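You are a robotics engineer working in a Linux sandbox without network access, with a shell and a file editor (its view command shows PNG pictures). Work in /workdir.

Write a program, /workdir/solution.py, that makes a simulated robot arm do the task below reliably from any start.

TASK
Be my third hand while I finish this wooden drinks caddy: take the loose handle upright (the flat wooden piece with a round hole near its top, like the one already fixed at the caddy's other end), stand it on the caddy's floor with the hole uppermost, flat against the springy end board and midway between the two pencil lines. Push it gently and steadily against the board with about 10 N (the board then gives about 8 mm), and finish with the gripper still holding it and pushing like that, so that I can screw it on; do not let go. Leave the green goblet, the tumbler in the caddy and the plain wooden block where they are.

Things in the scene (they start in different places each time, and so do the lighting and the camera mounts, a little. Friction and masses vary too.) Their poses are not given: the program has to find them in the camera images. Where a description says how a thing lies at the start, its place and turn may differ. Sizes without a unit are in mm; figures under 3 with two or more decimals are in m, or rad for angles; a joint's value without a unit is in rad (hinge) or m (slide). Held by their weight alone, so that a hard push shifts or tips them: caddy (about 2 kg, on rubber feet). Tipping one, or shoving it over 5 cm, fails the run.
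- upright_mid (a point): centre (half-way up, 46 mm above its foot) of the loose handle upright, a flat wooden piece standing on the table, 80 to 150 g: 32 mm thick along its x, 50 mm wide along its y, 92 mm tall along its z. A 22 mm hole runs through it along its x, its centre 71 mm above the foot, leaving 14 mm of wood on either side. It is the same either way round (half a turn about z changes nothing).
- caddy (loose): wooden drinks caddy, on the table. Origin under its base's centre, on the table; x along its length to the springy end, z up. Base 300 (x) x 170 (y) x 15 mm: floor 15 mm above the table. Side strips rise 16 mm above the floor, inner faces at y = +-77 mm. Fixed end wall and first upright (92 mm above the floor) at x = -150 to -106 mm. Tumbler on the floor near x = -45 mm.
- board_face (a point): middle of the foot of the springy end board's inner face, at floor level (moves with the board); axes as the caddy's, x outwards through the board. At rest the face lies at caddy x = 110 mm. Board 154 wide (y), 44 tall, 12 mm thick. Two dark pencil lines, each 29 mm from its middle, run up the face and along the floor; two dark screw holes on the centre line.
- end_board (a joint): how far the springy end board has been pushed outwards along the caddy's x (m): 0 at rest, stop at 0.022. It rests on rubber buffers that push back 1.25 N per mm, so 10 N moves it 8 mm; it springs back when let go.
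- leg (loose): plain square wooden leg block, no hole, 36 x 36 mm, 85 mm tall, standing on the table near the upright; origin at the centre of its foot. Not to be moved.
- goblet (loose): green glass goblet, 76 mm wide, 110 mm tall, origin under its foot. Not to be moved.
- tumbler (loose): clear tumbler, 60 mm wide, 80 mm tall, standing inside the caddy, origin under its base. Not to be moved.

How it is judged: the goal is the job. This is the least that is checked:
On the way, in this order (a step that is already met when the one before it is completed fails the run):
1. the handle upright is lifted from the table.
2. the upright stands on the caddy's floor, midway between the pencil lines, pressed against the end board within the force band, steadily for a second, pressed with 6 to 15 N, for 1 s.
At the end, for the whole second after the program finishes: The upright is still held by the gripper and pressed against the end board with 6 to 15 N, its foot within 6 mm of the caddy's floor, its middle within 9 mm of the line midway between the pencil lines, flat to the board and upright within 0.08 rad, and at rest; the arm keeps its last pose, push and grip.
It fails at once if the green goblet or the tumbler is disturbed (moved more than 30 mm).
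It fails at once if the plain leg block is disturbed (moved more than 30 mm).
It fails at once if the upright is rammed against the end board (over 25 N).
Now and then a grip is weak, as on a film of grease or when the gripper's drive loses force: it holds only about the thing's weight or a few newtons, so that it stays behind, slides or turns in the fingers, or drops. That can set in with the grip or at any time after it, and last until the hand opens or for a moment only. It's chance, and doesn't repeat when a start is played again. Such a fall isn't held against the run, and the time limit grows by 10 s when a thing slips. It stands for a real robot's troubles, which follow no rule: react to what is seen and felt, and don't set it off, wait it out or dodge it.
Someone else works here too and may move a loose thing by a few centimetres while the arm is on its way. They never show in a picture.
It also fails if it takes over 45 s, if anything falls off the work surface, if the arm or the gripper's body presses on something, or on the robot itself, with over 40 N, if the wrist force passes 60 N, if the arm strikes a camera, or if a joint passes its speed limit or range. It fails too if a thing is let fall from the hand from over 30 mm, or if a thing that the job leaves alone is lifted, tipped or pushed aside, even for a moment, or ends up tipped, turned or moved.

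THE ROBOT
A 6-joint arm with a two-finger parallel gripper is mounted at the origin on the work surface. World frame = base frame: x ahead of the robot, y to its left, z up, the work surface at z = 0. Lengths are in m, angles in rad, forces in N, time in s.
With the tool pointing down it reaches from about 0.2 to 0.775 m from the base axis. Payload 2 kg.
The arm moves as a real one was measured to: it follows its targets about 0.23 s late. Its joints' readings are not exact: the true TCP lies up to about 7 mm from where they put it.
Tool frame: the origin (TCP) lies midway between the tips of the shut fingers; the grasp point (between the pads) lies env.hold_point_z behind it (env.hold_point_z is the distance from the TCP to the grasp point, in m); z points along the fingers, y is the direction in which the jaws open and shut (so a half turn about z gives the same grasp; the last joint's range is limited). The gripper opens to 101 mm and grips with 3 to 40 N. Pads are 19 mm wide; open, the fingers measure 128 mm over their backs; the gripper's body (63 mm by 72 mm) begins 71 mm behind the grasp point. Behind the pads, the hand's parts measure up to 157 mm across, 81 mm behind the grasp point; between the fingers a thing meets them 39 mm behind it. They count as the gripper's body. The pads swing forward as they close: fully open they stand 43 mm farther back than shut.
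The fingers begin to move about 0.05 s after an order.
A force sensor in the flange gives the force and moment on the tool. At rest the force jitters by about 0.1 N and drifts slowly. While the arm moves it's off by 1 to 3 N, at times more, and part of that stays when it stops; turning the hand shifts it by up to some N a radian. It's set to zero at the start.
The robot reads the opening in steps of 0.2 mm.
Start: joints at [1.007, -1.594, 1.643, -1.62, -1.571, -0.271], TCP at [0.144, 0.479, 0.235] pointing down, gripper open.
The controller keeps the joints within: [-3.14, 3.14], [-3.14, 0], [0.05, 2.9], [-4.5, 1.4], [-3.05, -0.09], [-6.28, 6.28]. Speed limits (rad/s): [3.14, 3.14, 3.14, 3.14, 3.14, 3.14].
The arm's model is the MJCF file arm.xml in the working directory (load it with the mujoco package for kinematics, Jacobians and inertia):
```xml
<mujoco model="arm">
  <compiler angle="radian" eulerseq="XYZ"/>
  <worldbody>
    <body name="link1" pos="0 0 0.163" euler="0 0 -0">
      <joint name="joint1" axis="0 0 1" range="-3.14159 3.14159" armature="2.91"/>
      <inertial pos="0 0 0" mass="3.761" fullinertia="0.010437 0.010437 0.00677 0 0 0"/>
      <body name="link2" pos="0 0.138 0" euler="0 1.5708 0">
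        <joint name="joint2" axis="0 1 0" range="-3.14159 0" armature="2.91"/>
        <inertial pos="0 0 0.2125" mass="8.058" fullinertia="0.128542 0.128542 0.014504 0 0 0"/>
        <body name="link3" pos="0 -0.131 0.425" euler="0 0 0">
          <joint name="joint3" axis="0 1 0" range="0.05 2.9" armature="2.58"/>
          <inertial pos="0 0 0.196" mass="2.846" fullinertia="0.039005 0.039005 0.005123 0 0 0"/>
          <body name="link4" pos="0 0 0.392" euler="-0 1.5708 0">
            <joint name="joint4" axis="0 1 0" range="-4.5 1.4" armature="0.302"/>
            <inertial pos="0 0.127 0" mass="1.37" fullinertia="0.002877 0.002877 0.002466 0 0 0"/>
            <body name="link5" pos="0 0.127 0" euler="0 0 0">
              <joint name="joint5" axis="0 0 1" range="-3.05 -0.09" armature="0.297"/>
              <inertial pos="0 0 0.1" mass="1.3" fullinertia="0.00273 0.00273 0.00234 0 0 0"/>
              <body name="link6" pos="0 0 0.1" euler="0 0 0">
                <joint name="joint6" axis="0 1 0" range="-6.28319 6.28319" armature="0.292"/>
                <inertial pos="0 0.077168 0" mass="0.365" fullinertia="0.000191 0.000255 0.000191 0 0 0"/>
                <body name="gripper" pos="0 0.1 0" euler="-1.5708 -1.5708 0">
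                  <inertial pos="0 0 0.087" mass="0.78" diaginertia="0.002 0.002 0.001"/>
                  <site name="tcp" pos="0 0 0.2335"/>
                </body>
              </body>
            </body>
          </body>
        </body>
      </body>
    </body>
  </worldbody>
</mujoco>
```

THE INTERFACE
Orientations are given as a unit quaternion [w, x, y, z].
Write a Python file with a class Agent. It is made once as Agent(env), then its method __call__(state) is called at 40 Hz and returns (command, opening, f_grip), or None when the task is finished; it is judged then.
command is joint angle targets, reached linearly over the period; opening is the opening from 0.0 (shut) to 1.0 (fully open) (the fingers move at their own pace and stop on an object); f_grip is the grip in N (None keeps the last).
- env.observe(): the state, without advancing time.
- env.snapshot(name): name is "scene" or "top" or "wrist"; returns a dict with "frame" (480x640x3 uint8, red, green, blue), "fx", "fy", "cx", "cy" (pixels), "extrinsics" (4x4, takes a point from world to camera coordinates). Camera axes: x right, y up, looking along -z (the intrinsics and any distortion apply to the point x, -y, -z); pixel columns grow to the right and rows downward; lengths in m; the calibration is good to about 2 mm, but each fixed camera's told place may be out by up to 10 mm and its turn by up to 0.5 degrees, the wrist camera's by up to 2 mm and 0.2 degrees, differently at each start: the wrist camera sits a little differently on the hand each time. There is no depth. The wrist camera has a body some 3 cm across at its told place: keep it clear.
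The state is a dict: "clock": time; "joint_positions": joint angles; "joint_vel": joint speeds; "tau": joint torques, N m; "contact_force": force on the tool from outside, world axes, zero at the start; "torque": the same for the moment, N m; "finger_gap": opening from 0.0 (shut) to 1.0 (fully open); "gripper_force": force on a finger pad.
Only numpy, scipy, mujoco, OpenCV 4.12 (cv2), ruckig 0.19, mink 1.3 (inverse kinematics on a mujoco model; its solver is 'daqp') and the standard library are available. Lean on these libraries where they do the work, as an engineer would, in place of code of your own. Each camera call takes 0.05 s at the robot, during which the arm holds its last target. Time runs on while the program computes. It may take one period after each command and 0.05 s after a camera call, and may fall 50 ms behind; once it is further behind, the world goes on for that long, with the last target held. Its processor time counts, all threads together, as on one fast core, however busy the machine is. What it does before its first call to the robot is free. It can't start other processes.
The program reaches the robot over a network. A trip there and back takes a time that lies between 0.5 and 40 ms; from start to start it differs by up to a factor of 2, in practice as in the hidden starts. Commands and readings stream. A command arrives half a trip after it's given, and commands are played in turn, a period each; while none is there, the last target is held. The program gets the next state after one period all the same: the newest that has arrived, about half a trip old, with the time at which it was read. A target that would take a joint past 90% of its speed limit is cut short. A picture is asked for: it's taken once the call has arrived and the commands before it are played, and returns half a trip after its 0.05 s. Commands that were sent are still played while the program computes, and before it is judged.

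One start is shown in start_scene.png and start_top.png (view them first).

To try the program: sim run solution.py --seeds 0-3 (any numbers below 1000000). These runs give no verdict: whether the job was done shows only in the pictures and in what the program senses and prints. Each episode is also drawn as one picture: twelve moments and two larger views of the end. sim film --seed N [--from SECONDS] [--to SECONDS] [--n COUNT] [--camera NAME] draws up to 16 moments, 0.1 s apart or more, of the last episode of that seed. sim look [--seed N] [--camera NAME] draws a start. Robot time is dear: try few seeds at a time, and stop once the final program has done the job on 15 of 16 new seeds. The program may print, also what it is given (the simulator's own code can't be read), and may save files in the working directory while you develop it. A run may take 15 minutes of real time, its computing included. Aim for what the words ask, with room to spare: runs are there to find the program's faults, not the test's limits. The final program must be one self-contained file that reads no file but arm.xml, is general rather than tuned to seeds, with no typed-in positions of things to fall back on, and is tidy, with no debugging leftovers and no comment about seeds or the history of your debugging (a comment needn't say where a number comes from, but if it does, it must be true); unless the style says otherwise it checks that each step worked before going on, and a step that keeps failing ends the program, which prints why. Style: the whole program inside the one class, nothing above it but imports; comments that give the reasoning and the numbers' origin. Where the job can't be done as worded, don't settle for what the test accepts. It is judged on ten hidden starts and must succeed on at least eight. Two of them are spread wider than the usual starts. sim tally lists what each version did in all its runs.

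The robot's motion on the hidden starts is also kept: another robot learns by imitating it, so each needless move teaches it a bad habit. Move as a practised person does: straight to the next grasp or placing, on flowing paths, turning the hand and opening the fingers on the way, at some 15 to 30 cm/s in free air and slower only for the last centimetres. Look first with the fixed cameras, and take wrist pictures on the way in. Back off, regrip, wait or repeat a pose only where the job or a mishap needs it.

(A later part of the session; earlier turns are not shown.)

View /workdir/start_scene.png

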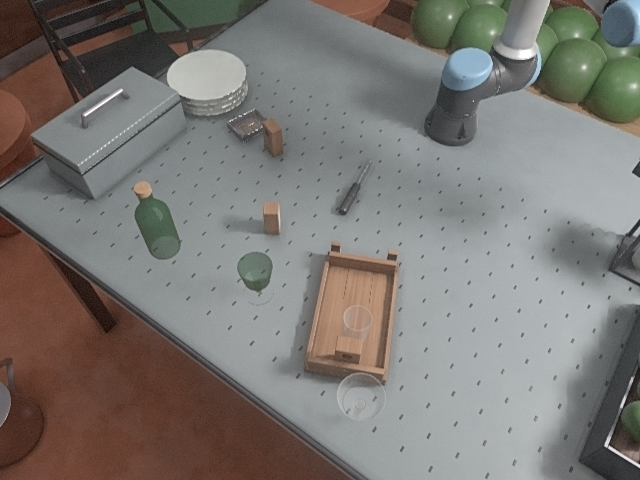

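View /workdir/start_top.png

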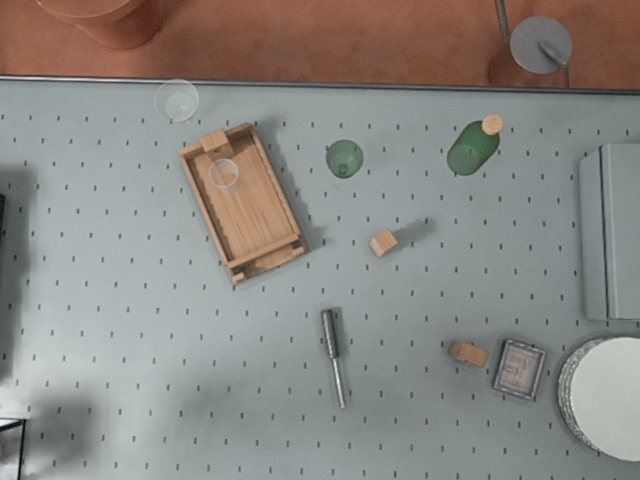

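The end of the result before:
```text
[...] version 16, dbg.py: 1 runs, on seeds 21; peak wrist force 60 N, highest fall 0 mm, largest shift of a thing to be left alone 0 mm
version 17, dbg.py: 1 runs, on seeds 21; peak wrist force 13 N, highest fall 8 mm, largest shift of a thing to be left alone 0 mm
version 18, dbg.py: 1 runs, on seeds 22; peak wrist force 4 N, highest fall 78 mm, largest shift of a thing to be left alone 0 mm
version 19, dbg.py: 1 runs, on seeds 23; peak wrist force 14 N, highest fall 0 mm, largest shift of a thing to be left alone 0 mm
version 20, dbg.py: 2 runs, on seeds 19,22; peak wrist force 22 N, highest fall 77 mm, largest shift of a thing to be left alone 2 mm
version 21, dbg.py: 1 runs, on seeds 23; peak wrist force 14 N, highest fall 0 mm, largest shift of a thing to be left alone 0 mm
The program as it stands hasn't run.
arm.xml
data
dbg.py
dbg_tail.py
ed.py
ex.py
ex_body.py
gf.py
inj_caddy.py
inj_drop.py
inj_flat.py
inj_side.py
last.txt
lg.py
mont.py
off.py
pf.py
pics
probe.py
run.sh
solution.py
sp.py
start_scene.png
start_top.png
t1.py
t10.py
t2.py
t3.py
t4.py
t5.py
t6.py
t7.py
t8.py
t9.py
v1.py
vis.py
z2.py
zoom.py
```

```bash
cd /workdir && sed -n 283,620p solution.py
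```

```bash
cd /workdir && sed -n 620,920p solution.py
```

```text
    def press(self):
        """Pushes the upright against the board, stands it on the floor and checks that it stays so."""
        *goal, yaw = self.place(0.0)
        # After a new grip in the caddy the upright first has to come off the floor.
        self.go_height(goal[2] + self.HOVER, 0.1)
        yield from self.until(lambda: self.hand[2, 3] > goal[2] + self.HOVER - 0.0015)
        contact, push = yield from self.lean_on_board(goal, yaw)
        mark = self.hand[:3, 3].copy()
        if push is not None and (yield from self.seat(goal[2])):
            # Keep some weight on it, or the caddy may yet slide.
            if push > 0.9 * self.PUSH:
                yield from self.bear_down(self.BEAR_DOWN, 0.6)
            else:
                push = yield from self.top_up(push, mark)
            # With the seating this makes a second and a half in which it must stay put, by feel and
            # then by sight. Friction on the floor now hides some of the board's push from the hand.
            done = self.state["clock"] + 0.7
            astray = lambda: self.grip_is_weak() or self.push() < push - 3.0
            yield from self.until(lambda: astray() or self.state["clock"] > done)
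            if not astray() and not self.slippage(self.look("wrist")):
                print(f"Holding the upright against the board with {push:.1f} N.")
                return
        # Ease off first, or the board would flick the upright over when the fingers open.
        back = min(self.past(goal), (contact or 0.0) - 0.002)
        self.go_level(goal + back * self.poses["caddy"][:3, 0], yaw, speed=0.05)
        self.go_height(self.hand[2, 3], 0.02)
        yield from self.until(self.settled)
        yield from self.set_down(goal[2])
        raise self.Mishap("the grip did not carry the push")

    def lean_on_board(self, goal, yaw):
        """Advances until the board pushes back with 10 N. Returns where it was met, and the push.

        Pushed level, the caddy was measured to slide at as little as 8 N. So the upright meets the
        board just above the floor and sinks as it pushes: its rubbing on the board then weighs the
        caddy down, and no floor friction is mistaken for the board's push.
        """
        contact, wanted, peak, trim = None, self.PUSH, 0.0, 0.0
        for _ in range(int(5 / self.PERIOD)):
            push = self.push()
            # Where the board's face rests, judging by how hard it pushes back now.
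            face = self.past(goal) - push / self.BOARD_STIFFNESS
            if contact is None and push > 2.0 and face > -0.008:
                contact = face
            # If that face seems to run away from the hand, the fingers are sliding.
            if face > (0.008 if contact is None else contact + 0.006) or self.grip_is_weak() or push > 1.5 * self.PUSH:
                break
            # A sliding caddy shows as a drop of 1.5 to 2 N. Pushing on would only shove it along,
            # so stop short of that peak and leave the rest to top_up().
            rising = push > self.push(6) - 0.05
            if rising:
                peak = max(peak, push)
            elif push < peak - 0.9 and peak > self.LEAST_SLIP:
                print(f"The caddy slides at {peak:.1f} N.")
                wanted, peak, trim = min(wanted, peak - 0.5), 0.0, 0.0
            if contact is not None and rising and abs(wanted - push) < 0.3:
                return contact, push
            if abs(wanted - push) < 1.0:
                trim += (wanted - push) * self.PERIOD
            ahead = face + (wanted + trim) / self.BOARD_STIFFNESS + wanted / self.ARM_STIFFNESS
            self.go_level(goal + ahead * self.poses["caddy"][:3, 0], yaw, speed=0.02)
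            if self.past(goal) > -0.004:
                self.go_height(goal[2] + (0.0015 if wanted == self.PUSH else 0.0007), 0.0025)
            yield from self.tick()
        return contact, None

    def seat(self, expected):
        """Slides the upright down the board until the floor carries it. Says whether it was felt."""
        load = lambda: (self.wrench(2) - self.unloaded)[2]
        astray = lambda: self.grip_is_weak() or self.hand[2, 3] < expected - 0.006
        speed = 0.004
        self.go_height(expected - 0.008, speed)
        # Rubbing on the board measured about 2.5 N; twice that is the floor.
        yield from self.until(lambda: load() > 5.0 or astray())
        if astray():
            return False
        self.stop_at(self.height.input.current_position[0] + speed * self.LAG)
        yield from self.wait(0.25)
        return True

    def bear_down(self, load, seconds, creep=lambda: 0.0):
        """Brings the weight put on the floor to a load, while creeping along the caddy at some speed."""
        for _ in range(round(seconds / self.PERIOD)):
            # The error is taken out in half a second, twice the arm's lag.
            excess = (self.wrench(2) - self.unloaded)[2] - load
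            self.stop_at(self.height.input.current_position[0] + 2.0 * excess / self.FLOOR_STIFFNESS * self.PERIOD)
            *goal, yaw, _ = self.level.input.target_position
            self.go_level(goal + creep() * self.PERIOD * self.poses["caddy"][:2, 0], yaw, speed=0.02)
            if self.grip_is_weak():
                return
            yield from self.tick()

    def top_up(self, push, mark):
        """Makes up a push that the caddy would not bear, and returns what it has come to.

        The upright's foot slips on the floor (friction measured near 0.2) sooner than the caddy does
        on the table (0.4), so each newton of weight allows 0.2 N more push. With the floor's friction
        in the force reading, the push is now judged by how far the board has given since the mark.
        """
        board = lambda: push + self.past(mark) * self.BOARD_STIFFNESS
        yield from self.bear_down(self.BEAR_HARD, 0.7)
        yield from self.bear_down(self.BEAR_HARD, 1.6, lambda: 2.0 * (self.PUSH - board()) / self.BOARD_STIFFNESS)
        return board()

    def past(self, goal):
        """How far the hand is beyond a point, along the caddy."""
        return (self.hand[:3, 3] - goal) @ self.poses["caddy"][:3, 0]

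    def push(self, count=2):
        """The force along the caddy with which the board pushes back.

        It is taken from the moment about the wrist, a third of a metre away, which measured some
        ten times less noisy than the force reading. The board bears at its top edge.
        """
        lever = self.WRIST + self.hand[2, 3] - self.poses["caddy"][2, 3] - self.BOARD_TOP
        return (self.wrench(count) - self.unloaded)[3:] @ self.poses["caddy"][:3, 1] / lever

    # ------------------------------------------------------------------ putting things right

    def touch_down(self, expected, early=0.0):
        """Sinks until the foot touches, which may be this much early. Says whether it was felt."""
        start = expected + early + 0.0015
        self.go_height(min(start, self.height.input.current_position[0]), 0.15, 2.0 if early else 0.7)
        yield from self.wait(0.3 if early else 0.0)
        yield from self.until(lambda: self.hand[2, 3] < start + 0.010)
        # The arm runs on for some 0.1 s after contact, which at 6 mm/s makes about 10 N.
        self.go_height(expected - 0.007, 0.014 if early else 0.006)
        free = self.mean("contact_force")[2]
        for _ in range(int(6 / self.PERIOD)):
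            load = self.mean("contact_force", 2)[2] - free
            # Trust a small load only where the ground can be: braking upsets the reading.
            if load > (2.0 if self.hand[2, 3] < start + 0.002 else 6.0):
                self.stop_at(self.hand[2, 3])
                return True
            # A weak grip slides before it feels the ground.
            if self.hand[2, 3] < expected - (0.0 if self.grip_is_weak() else 0.005):
                break
            free += 0.05 * load
            yield from self.tick()
        return False

    def set_down(self, expected, early=0.0):
        yield from self.touch_down(expected, early)
        yield from self.release()

    def put_back(self, height):
        """Ends a lift that failed: lets go if the upright is on the table, else lowers it first."""
        before = self.poses["upright"]
        self.go_height(max(self.hand[2, 3], height), 0.15, 2.5)
        yield from self.wait(0.3)
        fit = self.fit([self.look("wrist")], "upright", before, [0.005, 0.005, 0.02, 0, 0.05, 0.1])
        lifted = fit.pose[2, 3] - before[2, 3]
        if fit.match < 0.6:
            yield from self.touch_down(height, self.MOST_SLIDE)
        elif lifted > 0.004:
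            yield from self.touch_down(height, max(self.hand[2, 3] - height - lifted, 0.0) + 0.004)
        yield from self.release()

    def release(self):
        """Opens the fingers round the standing upright and sees where it has settled."""
        pose, self.held = self.hand @ self.held, None
        self.opening = (self.held_gap + 0.016) / self.STROKE
        yield from self.wait(0.5)
        self.poses["upright"] = self.frame([*pose[:2, 3], self.ground(pose[:3, 3]) + self.HALF[2]], self.yaw(pose))
        if self.track_upright(self.look("wrist")) is None:
            self.poses["upright"] = None

    def stand_up(self, grasp):
        """Stands a fallen or hemmed-in upright where it is, turned so that it can be gripped well."""
        pose = self.poses["upright"]
        centre = pose[:3, 3] + [0, 0, self.HALF[2] - abs(pose[2, :3]) @ self.HALF]
        now, tilt = self.level.input.current_position[2], grasp.tilt - np.sign(grasp.tilt) * np.pi / 2
        options = []
        for turn in np.radians(np.arange(-90, 91, 15)):
            hand = self.tool_pose([0, 0, 0], now + turn, tilt)
            standing = self.frame(centre, self.yaw(hand @ grasp.inside))
            hand[:3, 3] = centre - hand[:3, :3] @ self.held[:3, 3]
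            regrasp = self.tool_pose(centre + [0, 0, self.HALF[2] - self.GRASP_DEPTH], self.yaw(standing))
            room = min(self.clearance(hand, grasp.width + 0.016), self.clearance(regrasp, 0.07), 0.02)
            options.append((room - 0.002 * abs(turn) - self.beyond_range(hand), now + turn, hand[:3, 3], standing))
        _, yaw, goal, standing = max(options, key=lambda option: option[0])
        start = self.hand[2, 3]
        self.go_height(goal[2] + 0.03, 0.15)
        yield from self.until(lambda: self.hand[2, 3] > start + 0.015)
        self.go_level(goal, yaw, tilt)
        yield from self.until(lambda: self.distance(goal) < 0.004 and self.turn_left() < 0.03)
        yield from self.set_down(goal[2], 0.008)
        # The leaning camera may not make it out; the next approach checks it from above.
        if self.poses["upright"] is None:
            self.poses["upright"] = standing
        self.go_height(goal[2] + 0.10, 0.2)
        yield from self.until(lambda: self.hand[2, 3] > goal[2] + 0.06)

    def look_for_upright(self):
        """Rises over the place where the upright was lost and finds it, standing or lying."""
        spot = self.hand[:3, 3].copy()
        yaw = self.level.input.current_position[2]
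        self.held, self.was_lost = None, True
        self.go_level(spot, yaw, self.level.input.current_position[3])
        self.go_height(0.20, 0.2)
        yield from self.until(lambda: self.hand[2, 3] > 0.13)
        self.opening = 1.0
        # The camera sees more ahead of the fingers than behind them, so stand back.
        for back in (0.03, 0.12):
            self.go_level(self.apply(self.frame(spot, yaw), [-back, 0, 0]), yaw)
            yield from self.until(self.settled)
            view = self.look("wrist")
            pose = self.poses["upright"] = self.hunt(view, spot)
            if pose is not None:
                break
        else:
            raise self.Failure("the upright is lost, or lies where it cannot be gripped")
        if pose[2, 2] > 0.7:
            return
        if abs(self.apply(np.linalg.inv(pose), view.eye)[0]) < 0.09:
            # On its narrow side it hides its hole from above; look from the side nearer mid-reach.
            yaw = self.nearest(2 * np.arctan2(pose[1, 2], pose[0, 2]), 2 * yaw) / 2
            sides = [self.apply(self.frame(pose[:3, 3], yaw), [-0.04, side, 0]) for side in (-0.13, 0.13)]
            self.go_level(min(sides, key=lambda side: abs(np.linalg.norm(side) - 0.5)), yaw)
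            yield from self.until(self.settled)
            view = self.look("wrist")
            self.track_upright(view)
        if not self.hole_is_up(view, self.poses["upright"]):
            self.poses["upright"] = self.turned(self.poses["upright"], np.pi)

    # ------------------------------------------------------------------ planning

    def choose_grasp(self):
        """Picks the grasp with room for the fingers that needs the least turning.

        Only a grip from above across the width ends the job. The others serve to stand the upright
        up: lying, it is taken with the hand leaning over the hole's end and then tipped a quarter turn.
        """
        pose = self.poses["upright"]
        standing = pose[2, 2] > 0.7
        tcp = self.apply(pose, [0, 0, self.HALF[2] - self.GRASP_DEPTH])
        if not standing:
            # The top corner then lies at most 40 mm behind the TCP, and the pads clear the ground.
            tcp = self.apply(pose, [0, 0, 0.012]) + [0, 0, abs(pose[2, :3]) @ self.HALF - 0.022]
        now = self.level.input.current_position[2]
        last = self.nearest(self.yaw(self.poses["caddy"]) + np.pi, now)
        options = []
        for axis, sign, lean in itertools.product((1, 0), (1, -1), (0.0,) if standing else np.radians([45, 20])):
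            jaws = sign * pose[:3, axis]
            if abs(jaws[2]) > 0.3:
                continue
            yaw = self.nearest(np.arctan2(jaws[0], -jaws[1]), (now + last) / 2)
            tilt = -lean * np.sign(pose[:2, 2] @ [np.cos(yaw), np.sin(yaw)])
            hand = self.tool_pose(tcp, yaw, tilt)
            width = 2 * self.HALF[axis]
            # Open less, down to 6 mm a side, where a neighbour stands close.
            for gap in width + np.array([0.022, 0.016, 0.012]):
                room = self.clearance(hand, gap)
                if room > 0.010:
                    break
            final = standing and axis == 1
            cost = 0.5 * abs(yaw - now) + abs(last - yaw) + 10 * (not final) + 5000 * max(0.005 - room, 0)
            if not standing:
                # Share the quarter turn evenly, unless that puts the wrist out of the arm's range.
                cost += 100 * self.beyond_range(hand) - lean
            options.append(SimpleNamespace(cost=cost, room=room, final=final, yaw=yaw, tilt=tilt, gap=gap,
                                           width=width, inside=np.linalg.inv(hand) @ pose))
        best = min(options, key=lambda option: option.cost)
        if best.room < 0.002:
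            raise self.Failure("there is no room for the fingers round the upright")
        return best

    def beyond_range(self, hand):
        """How far a pose puts the wrist outside the ring, 0.28 to 0.775 m, in which the arm moves well."""
        radius = np.linalg.norm(self.apply(hand, [0, 0, -self.WRIST])[:2])
        return max(radius - 0.775, 0.28 - radius, 0.0)

    def aim(self, grasp):
        """The hand's (x, y, z, yaw) for a grasp, by the latest estimate of the upright."""
        hand = self.poses["upright"] @ np.linalg.inv(grasp.inside)
        return np.array([*hand[:3, 3], self.nearest(self.yaw(hand), grasp.yaw)])

    def place(self, gap):
        """The hand's (x, y, z, yaw) that stands the upright on the centre line, this far from the board.

        The wrist camera goes on the caddy's inner side, from where it sees both side strips.
        """
        caddy = self.poses["caddy"]
        yaw = self.nearest(self.yaw(caddy) + np.pi, self.level.input.current_position[2])
        centre = self.apply(caddy, [self.BOARD_X - gap - self.HALF[0], 0, self.FLOOR + self.HALF[2]])
        return np.array([*self.apply(self.tool_pose(centre, yaw), -self.held[:3, 3]), yaw])

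    def foot_to_hand(self, height):
        return height + self.HALF[2] + self.held[2, 3]

    def in_lane(self):
        """Whether the gripped upright already stands between the pencil lines, ready to be pushed."""
        *goal, yaw = self.place(0.0)
        along, across, _ = (self.hand[:3, 3] - goal) @ self.poses["caddy"][:3, :3]
        return -0.03 < along < 0.005 and abs(across) < 0.01 and abs(yaw - self.level.input.current_position[2]) < 0.15

    def straddles(self, grasp):
        """Whether the open fingers are already on both sides of the upright, as after a release."""
        *goal, yaw = self.aim(grasp)
        ahead, aside, _ = (self.hand[:3, 3] - goal) @ self.hand[:3, :3]
        _, _, now, tilt = self.level.input.current_position
        return (abs(ahead) < 0.02 and abs(aside) < 0.006 and self.hand[2, 3] < goal[2] + 0.05
                and abs(yaw - now) + abs(grasp.tilt - tilt) < 0.2)

    def obstacles(self):
        """Points (x, y, top) that cover all known things but the upright."""
        points = [self.glassware]
        for name, owner in (("leg", "leg"), ("caddy", "caddy"), ("tumbler", "caddy")):
            for low, high in self.shapes[name][:, [0, 7]]:
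                x, y = (np.linspace(low[k], high[k], int((high[k] - low[k]) / 0.01) + 2) for k in (0, 1))
                top = np.stack(np.meshgrid(x, y, high[2]), -1).reshape(-1, 3)
                points.append(self.apply(self.poses[owner], top))
        return np.concatenate(points)

    def clearance(self, hand, gap):
        """The least room round the hand. Things stand on the table, so straight above there is more."""
        parts = self.hand_shape(gap)
        points = self.apply(hand, (parts[:, :, None] + parts[:, None]).reshape(-1, 3) / 2)
        points = np.unique(points.round(4), axis=0)
        things = self.obstacles()
        things = things[np.linalg.norm(things[:, :2] - hand[:2, 3], axis=1) < 0.25]
        room = np.maximum(cdist(points[:, :2], things[:, :2]), points[:, 2:] - things[:, 2])
        return room.min(initial=0.05)

    def tallest_on_way(self, goal, slope=0.0):
        """The height to clear on the straight way to a goal, less what a climb gains on the way."""
        things = self.obstacles()
        offsets, way = things[:, :2] - self.hand[:2, 3], np.asarray(goal[:2]) - self.hand[:2, 3]
        length = np.linalg.norm(way) + 1e-9
        along = offsets @ way / length
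        aside = np.linalg.norm(offsets - np.outer(along.clip(0, length), way / length), axis=1)
        # Hand and upright reach 40 mm to each side; the rest allows for a thing being moved.
        met = (aside < 0.075) & (along > 0)
        return np.max(things[met, 2] - slope * (along[met] - 0.04).clip(0), initial=0.0)

    def hand_shape(self, gap):
        """Convex pieces of eight corners that cover the hand, in the tool frame.
```

```text

        All but the last two were matched to what the wrist camera sees of the hand.
        """
        # The pads ride on links; 55 mm ones give the described 43 mm of swing over the stroke.
        back = 55 * (1 - np.sqrt(1 - min(0.058 + gap / 0.11, 0.98) ** 2))
        half = 500 * gap
        finger = self.corners([(-10, 10, half, half + 14, -back - 45, -back)])[0]
        knuckle = self.corners([(-13, 13, half + 5, half + 29, -back - 65, -back - 43)])[0]
        link = self.corners([(-13, 13, half, half + 29, -back - 50, -back - 50)])[0]
        link[::2] = self.corners([(-13, 13, 0, 45, -110, -110)])[0, ::2]
        side = np.array([finger, knuckle, link])
        palm, body = self.corners([(-18, 18, -32, 32, -150, -97), (-36, 36, -36, 36, -230, -86)])
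        camera = self.corners([(-17, 17) * 3])[0] + self.mount[:3, 3]
        return np.array([*side, *side * [1, -1, 1], palm, body, camera])

    # ------------------------------------------------------------------ moving

    def mover(self, dofs):
        given = ruckig.InputParameter(dofs)
        given.synchronization = ruckig.Synchronization.Phase
        given.max_velocity = given.max_acceleration = given.max_jerk = [1.0] * dofs
        return SimpleNamespace(planner=ruckig.Ruckig(dofs, self.PERIOD), input=given,
                               output=ruckig.OutputParameter(dofs))

    def go_level(self, goal, yaw, tilt=0.0, speed=CRUISE):
        given = self.level.input
        way = np.asarray(goal[:2]) - given.current_position[:2]
        # Ruckig limits each axis by itself; scale the limit so that it holds along the path.
        speed *= max(abs(way).max() / (np.linalg.norm(way) + 1e-9), 0.7)
        given.target_position = [goal[0], goal[1], yaw, tilt]
        # A leaning hand can bring the wrist near the base, where the joints turn much faster.
        pace = 0.7 if max(abs(tilt), abs(given.current_position[3])) > 0.1 else 1.0
        given.max_velocity = [pace * speed, pace * speed, pace * 1.4, 1.0]
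        given.max_acceleration = [0.7, 0.7, 3.5, 2.5]
        given.max_jerk = [6.0, 6.0, 30.0, 20.0]

    def go_height(self, height, speed, acceleration=0.7):
        given = self.height.input
        given.target_position, given.max_velocity = [height], [speed]
        given.max_acceleration, given.max_jerk = [acceleration], [12 * acceleration]

    def stop_at(self, height):
        """Sets the height outright: on contact, the target's lead must be taken back at once."""
        given = self.height.input
        given.current_position = given.target_position = [height]
        given.current_velocity = given.current_acceleration = [0.0]

    def tick(self):
        """Lets one period pass, and notices if the fingers have closed on nothing."""
        yield
        if self.held is not None and self.gap() < self.held_gap - 0.006:
            self.held = self.poses["upright"] = None
            raise self.Mishap("the upright slipped out of the fingers")

    def until(self, done):
        for _ in range(int(8 / self.PERIOD)):
            if done():
                return
            yield from self.tick()
        raise self.Failure("the arm does not reach its goal")

    def wait(self, seconds):
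        for _ in range(round(seconds / self.PERIOD)):
            yield from self.tick()

    def distance(self, goal):
        return np.linalg.norm(self.hand[:2, 3] - goal[:2])

    def turn_left(self):
        wanted = self.tool_pose([0, 0, 0], *self.level.input.target_position[2:])
        return np.linalg.norm(cv2.Rodrigues(wanted[:3, :3].T @ self.hand[:3, :3])[0])

    def settled(self):
        return (self.distance(self.level.input.target_position) < 0.002 and self.turn_left() < 0.02
                and abs(self.hand[2, 3] - self.height.input.target_position[0]) < 0.003)

    def grip_is_weak(self):
        """A sound grip was measured to read 39 to 43 N and to stay within 5% of its first value."""
        return self.mean("gripper_force", 2) < max(0.89 * self.held_force, 0.75 * self.GRIP)

    def gap(self):
        return self.state["finger_gap"] * self.STROKE

    def wrench(self, count):
        return np.r_[self.mean("contact_force", count), self.mean("torque", count)]

    def mean(self, key, count=8):
        return np.mean([state[key] for state in list(self.recent)[-count:]], axis=0)

    # ------------------------------------------------------------------ finding things

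    def survey(self):
        """Finds the caddy, the two blocks and the green glassware in the fixed cameras."""
        self.mount = np.linalg.inv(self.env.snapshot("wrist")["extrinsics"] @ self.hand)
        views = top, scene = self.look("top"), self.look("scene")
        caddy = self.find_caddy(views)
        # Each fixed camera is a few pixels out; the caddy brings the two into agreement.
        for view, shift in zip(views, caddy.shifts):
            view.centre = view.centre + shift
        self.poses["caddy"] = self.caddy_in_scene = caddy.pose
        self.scene_centre = scene.centre
        self.find_blocks(views)
        self.find_glassware(top)

    def find_caddy(self, views):
        """Starts from a wooden patch of the caddy's size; the outline tells its ends apart."""
        top, fits = views[0], []
        rows, columns = np.nonzero(top.wood)
        # Beyond the table lies a floor of much the same colour, well out of the arm's reach.
        near = np.linalg.norm(self.unproject(top, np.c_[columns, rows], 0.03)[:, :2], axis=1) < 0.92
        patches = np.zeros_like(top.hidden)
        patches[rows[near], columns[near]] = 1
        # Fill the tumbler's hole, then cut off anything as narrow as a block that touches the caddy.
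        outlines = lambda: cv2.findContours(patches, cv2.RETR_EXTERNAL, cv2.CHAIN_APPROX_SIMPLE)[0]
        cv2.fillPoly(patches, outlines(), 1)
        patches = cv2.morphologyEx(patches, cv2.MORPH_OPEN, cv2.getStructuringElement(cv2.MORPH_ELLIPSE, (37, 37)))
        for outline in outlines():
            points = self.unproject(top, outline[:, 0], 0.03)[:, :2]
            middle, size, angle = cv2.minAreaRect(points.astype(np.float32))
            yaw = np.radians(angle) + np.pi / 2 * (size[1] > size[0])
            fits += [self.fit(views, "caddy", self.frame([*middle, 0], yaw + turn), [0.05, 0.05, 0, 0, 0, 0.3],
                              drift=4.0, reaches=(24, 16, 10, 6, 4, 4)) for turn in (0, np.pi)]
        best = max(fits, key=lambda fit: fit.match, default=None)
        if best is None or best.match < 0.55:
            raise self.Failure("the caddy is not to be seen")
        return best

    def find_blocks(self, views):
        """Finds the two places where wood stands on the table, and which of them is the upright."""
        axis = np.arange(-0.8, 0.8, 0.005)
        x, y = np.meshgrid(axis[axis > 0], axis)
        grid = np.stack([x, y, 0 * x], -1)
        score = np.ones(x.shape)
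        for view in views:
            caddy = self.paint(view, self.shapes["caddy"], self.poses["caddy"], np.zeros_like(view.hidden))
            wood = cv2.blur(view.wood * (caddy == 0), (7, 7))
            score *= np.mean([self.sample(wood, self.project(view, grid + [0, 0, z]))
                              for z in (0.015, 0.045, 0.075)], axis=0)
        score = cv2.GaussianBlur(score * (np.hypot(x, y) < 0.85), (0, 0), 1.5)
        uprights, legs = [], []
        for _ in range(2):
            spot = grid[np.unravel_index(score.argmax(), score.shape)]
            score[np.hypot(x - spot[0], y - spot[1]) < 0.045] = 0
            for fits, name, height, turns in ((uprights, "upright", self.HALF[2], 4), (legs, "leg", 0.0, 2)):
                tried = [self.fit(views, name, self.frame(spot + [0, 0, height], k * np.pi / 4),
                                  [0.02, 0.02, 0, 0, 0, 1], drift=1.5, reaches=(7, 5, 4, 4)) for k in range(turns)]
                fits.append(max(tried, key=lambda fit: fit.match))
        upright, leg = max(zip(uprights, legs[::-1]), key=lambda pair: pair[0].match + pair[1].match)
        if upright.match < 0.5:
            raise self.Failure("the upright is not to be seen")
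        self.poses.update(upright=upright.pose, leg=leg.pose)

    def find_glassware(self, top):
        """Maps green glass from above. What is too long for the goblet's rim counts as a tall bottle."""
        red, green, blue = cv2.split(top.rgb.astype(np.float32))
        mask = green - np.maximum(red, blue) > 0.025 * (red + green + blue + 30)
        outlines = cv2.findContours(mask.astype(np.uint8), cv2.RETR_EXTERNAL, cv2.CHAIN_APPROX_NONE)[0]
        found = [np.empty((0, 3))]
        for outline in outlines:
            if cv2.contourArea(outline) > 300:
                points = self.unproject(top, outline[::2, 0], self.GOBLET_HEIGHT)
                if cv2.minEnclosingCircle(points[:, :2].astype(np.float32))[1] > 0.05:
                    points[:, 2] = 0.22
                found.append(points)
        self.glassware = np.concatenate(found)

    def track_upright(self, view):
        """Updates the upright from a wrist picture. Returns how far it moved, or None if unseen."""
        pose, hand = self.poses["upright"], view.hidden.copy()
        # Lying, it shows too little width to judge its height by.
        rise = 0.003 if pose[2, 2] > 0.7 else 0.0
        for name in ("leg", "caddy"):
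            self.paint(view, self.shapes[name], self.poses[name], view.hidden)
        if len(self.outline(view, "upright", pose)[0]) > 50:
            fit = self.relocate(view, "upright", pose, 0.5, rise)
        else:
            # Against other wood only its sharp edges show, and those only from near by.
            view.hidden = hand
            fits = [self.fit([view], "upright", self.frame(step * pose[:3, 0]) @ pose,
                             [0.005, 0.005, rise, 0, 0, 0.1], sharp=True, reaches=(14, 9, 5, 4))
                    for step in (0.0, -0.007, 0.007)]
            fit = max(fits, key=lambda fit: fit.match if fit.seen > 100 else 0.0)
            return self.accept("upright", fit, 0.6) if fit.seen > 100 else None
        # Nothing can stand within 34 mm of the leg's centre: such a fit has caught the leg itself.
        if np.linalg.norm(fit.pose[:2, 3] - self.poses["leg"][:2, 3]) < 0.034:
            return None
        shift = self.accept("upright", fit)
        # The leg may have been moved too; it is followed when it is well in view.
        view.hidden = self.paint(view, self.shapes["upright"], self.poses["upright"], hand)
        if shift is not None and len(self.outline(view, "leg", self.poses["leg"])[0]) > 90:
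            self.accept("leg", self.relocate(view, "leg", self.poses["leg"], 0.4), 0.75)
        return shift

    def align_neighbours(self, before):
        """Carries the wrist camera's first correction over to the neighbours that it did not see.

        The fixed cameras were measured to be up to 2 cm out; a larger shift is a thing being moved.
        """
        seen = [name for name in ("upright", "leg") if self.poses[name] is not before[name]]
        error = min((self.poses[name][:2, 3] - before[name][:2, 3] for name in seen), key=np.linalg.norm)
        if np.linalg.norm(error) < 0.022:
            self.glassware[:, :2] += error
            if "leg" not in seen:
                self.poses["leg"] = self.frame([*error, 0]) @ self.poses["leg"]
        self.aligned = True

    def track_caddy(self, view):
        """Refines the caddy from a wrist picture. Returns how far it moved, or None if unseen.

        The long side strips fix all but its place along them. Too little of its end shows for the
        edge fit to find that from afar, so the model is slid along to where its whole silhouette
        and the ends of the pencil lines agree best.
        """
        self.paint(view, 1.1 * self.shapes["upright"], view.hand @ self.held, view.hidden)
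        pose = self.poses["caddy"]
        across = self.fit([view], "caddy", pose, [0.01, 0.01, 0.003, 0, 0, 0.05], reaches=(40, 20, 8)).pose
        across[:3, 3] -= (across[:3, 3] - pose[:3, 3]) @ across[:3, 0] * across[:3, 0]
        wood = np.where(view.hidden > 0, 0, 2 * view.wood - 1)
        mask = np.empty_like(view.hidden)

        def cover(along):
            mask.fill(0)
            self.paint(view, self.shapes["caddy"], across @ self.frame([along, 0, 0]), mask)
            return np.vdot(wood, mask.astype(np.float32)) / 255

        # Scores are in pixels of silhouette; clear line ends are worth 2000. In doubt, stay put.
        slides = np.arange(-0.032, 0.033, 0.004)
        scores = np.array([cover(along) for along in slides]) + 4000 * self.line_ends(view, across, slides)
        along = slides[np.argmax(scores - 3000 * abs(slides))]
        return self.accept("caddy", self.fit([view], "caddy", across @ self.frame([along, 0, 0]),
                                             [0.002, 0.002, 0.003, 0, 0, 0.02], reaches=(6, 4, 4)), 0.7)

    def line_ends(self, view, caddy, slides):
        """For each slide of the caddy, how much darker the pencil lines get where they should begin."""
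        x, y = np.meshgrid(np.arange(-0.045, 0.0451, 0.001), np.arange(-0.007, 0.0071, 0.0005))
        darkness = 0.0
        for side in (-self.LINE_Y, self.LINE_Y):
            floor = np.stack([x + self.LINE_END, y + side, np.full_like(x, self.FLOOR)], -1)
            pixels = self.project(view, self.apply(caddy, floor))
            grey = self.sample(view.grey, pixels) + 1
            # Measured against the wood beside it, a thin line stands out in light and shade alike.
            beside = cv2.morphologyEx(grey, cv2.MORPH_CLOSE, np.ones((9, 1), np.uint8))
            darkness = darkness + (1 - grey / beside) * (self.sample(view.hidden, pixels, outside=255) == 0)
        onset = cv2.filter2D(darkness, -1, np.sign(np.arange(-12.0, 13.0))[None] / 12)
        return np.interp(slides, x[0], onset[4:-4].max(0))

    def watch_caddy(self):
        """Says whether someone has moved the caddy, and follows it if so.

        This takes the scene camera: from above the board the wrist camera sees little but the two
        side strips, and would miss a shift along them.
        """
        view = self.look("scene")
        view.centre = self.scene_centre
        fit = self.relocate(view, "caddy", self.caddy_in_scene, 0.2, rise=0.0)
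        board = [self.BOARD_X, 0, 0]
        shift = np.linalg.norm(self.apply(fit.pose, board) - self.apply(self.caddy_in_scene, board))
        moved = fit.match > 0.6 and shift > 0.004
        if moved:
            self.caddy_in_scene, self.poses["caddy"] = fit.pose, self.scene_to_arm @ fit.pose
        return moved

    def accept(self, name, fit, least=0.55):
        if fit.match < least or fit.seen < 35:
            return None
        shift = np.linalg.norm(fit.pose[:2, 3] - self.poses[name][:2, 3])
        self.poses[name] = fit.pose
        return shift

    def relocate(self, view, name, pose, turn, rise=0.003):
        """Fits a thing at its last place or, if it does not match there, searches 6 cm round it."""
        fit_from = lambda start: self.fit([view], name, start, [0.01, 0.01, rise, 0, 0, 0.2])
        unmoved = fit_from(pose)
        if unmoved.match > 0.75 and unmoved.seen > 50:
            return unmoved
        steps = np.arange(-0.06, 0.061, 0.006)
        shifts = np.stack(np.meshgrid(steps, steps, 0.0), -1).reshape(-1, 1, 3)
        # +1 on wood, -1 off it, 0 where the hand hides the answer.
        sign = cv2.blur(np.where(view.hidden > 0, 0, 2 * view.wood - 1).astype(np.float32), (7, 7))
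        best, most = pose, -np.inf
        for angle in turn * np.array([0, -0.5, 0.5, -1, 1]):
            turned = self.turned(pose, angle)
            points, normals, _ = self.outline(view, name, turned, everywhere=True)
            pixels = self.project(view, self.apply(turned, points[::2]) + shifts)
            inside, outside = (self.sample(sign, pixels + side * normals[::2]) for side in (-6, 6))
            scores = (inside - outside).sum(1) - 20 * np.linalg.norm(shifts[:, 0], axis=1)
            if scores.max() > most:
                best, most = self.frame(shifts[scores.argmax(), 0]) @ turned, scores.max()
        moved = fit_from(best)
        return moved if moved.match > unmoved.match + 0.05 and moved.seen > 50 else unmoved

    def fit_in_hand(self, view, guess, freedom):
        from_tool = SimpleNamespace(**vars(view))
        from_tool.extrinsics, from_tool.eye = np.linalg.inv(self.mount), self.mount[:3, 3]
        from_tool.hidden = np.zeros_like(view.hidden)
        return self.fit([from_tool], "upright", guess, freedom, sharp=True, reaches=(10, 7, 4, 3))

    def slippage(self, view):
        """0 if the upright still sits well in the hand, else how much too low its foot may hang."""
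        fit = self.fit_in_hand(view, self.held, [0.005, 0, 0.005, 0, 0.1, 0])
        if fit.match < 0.5:
```

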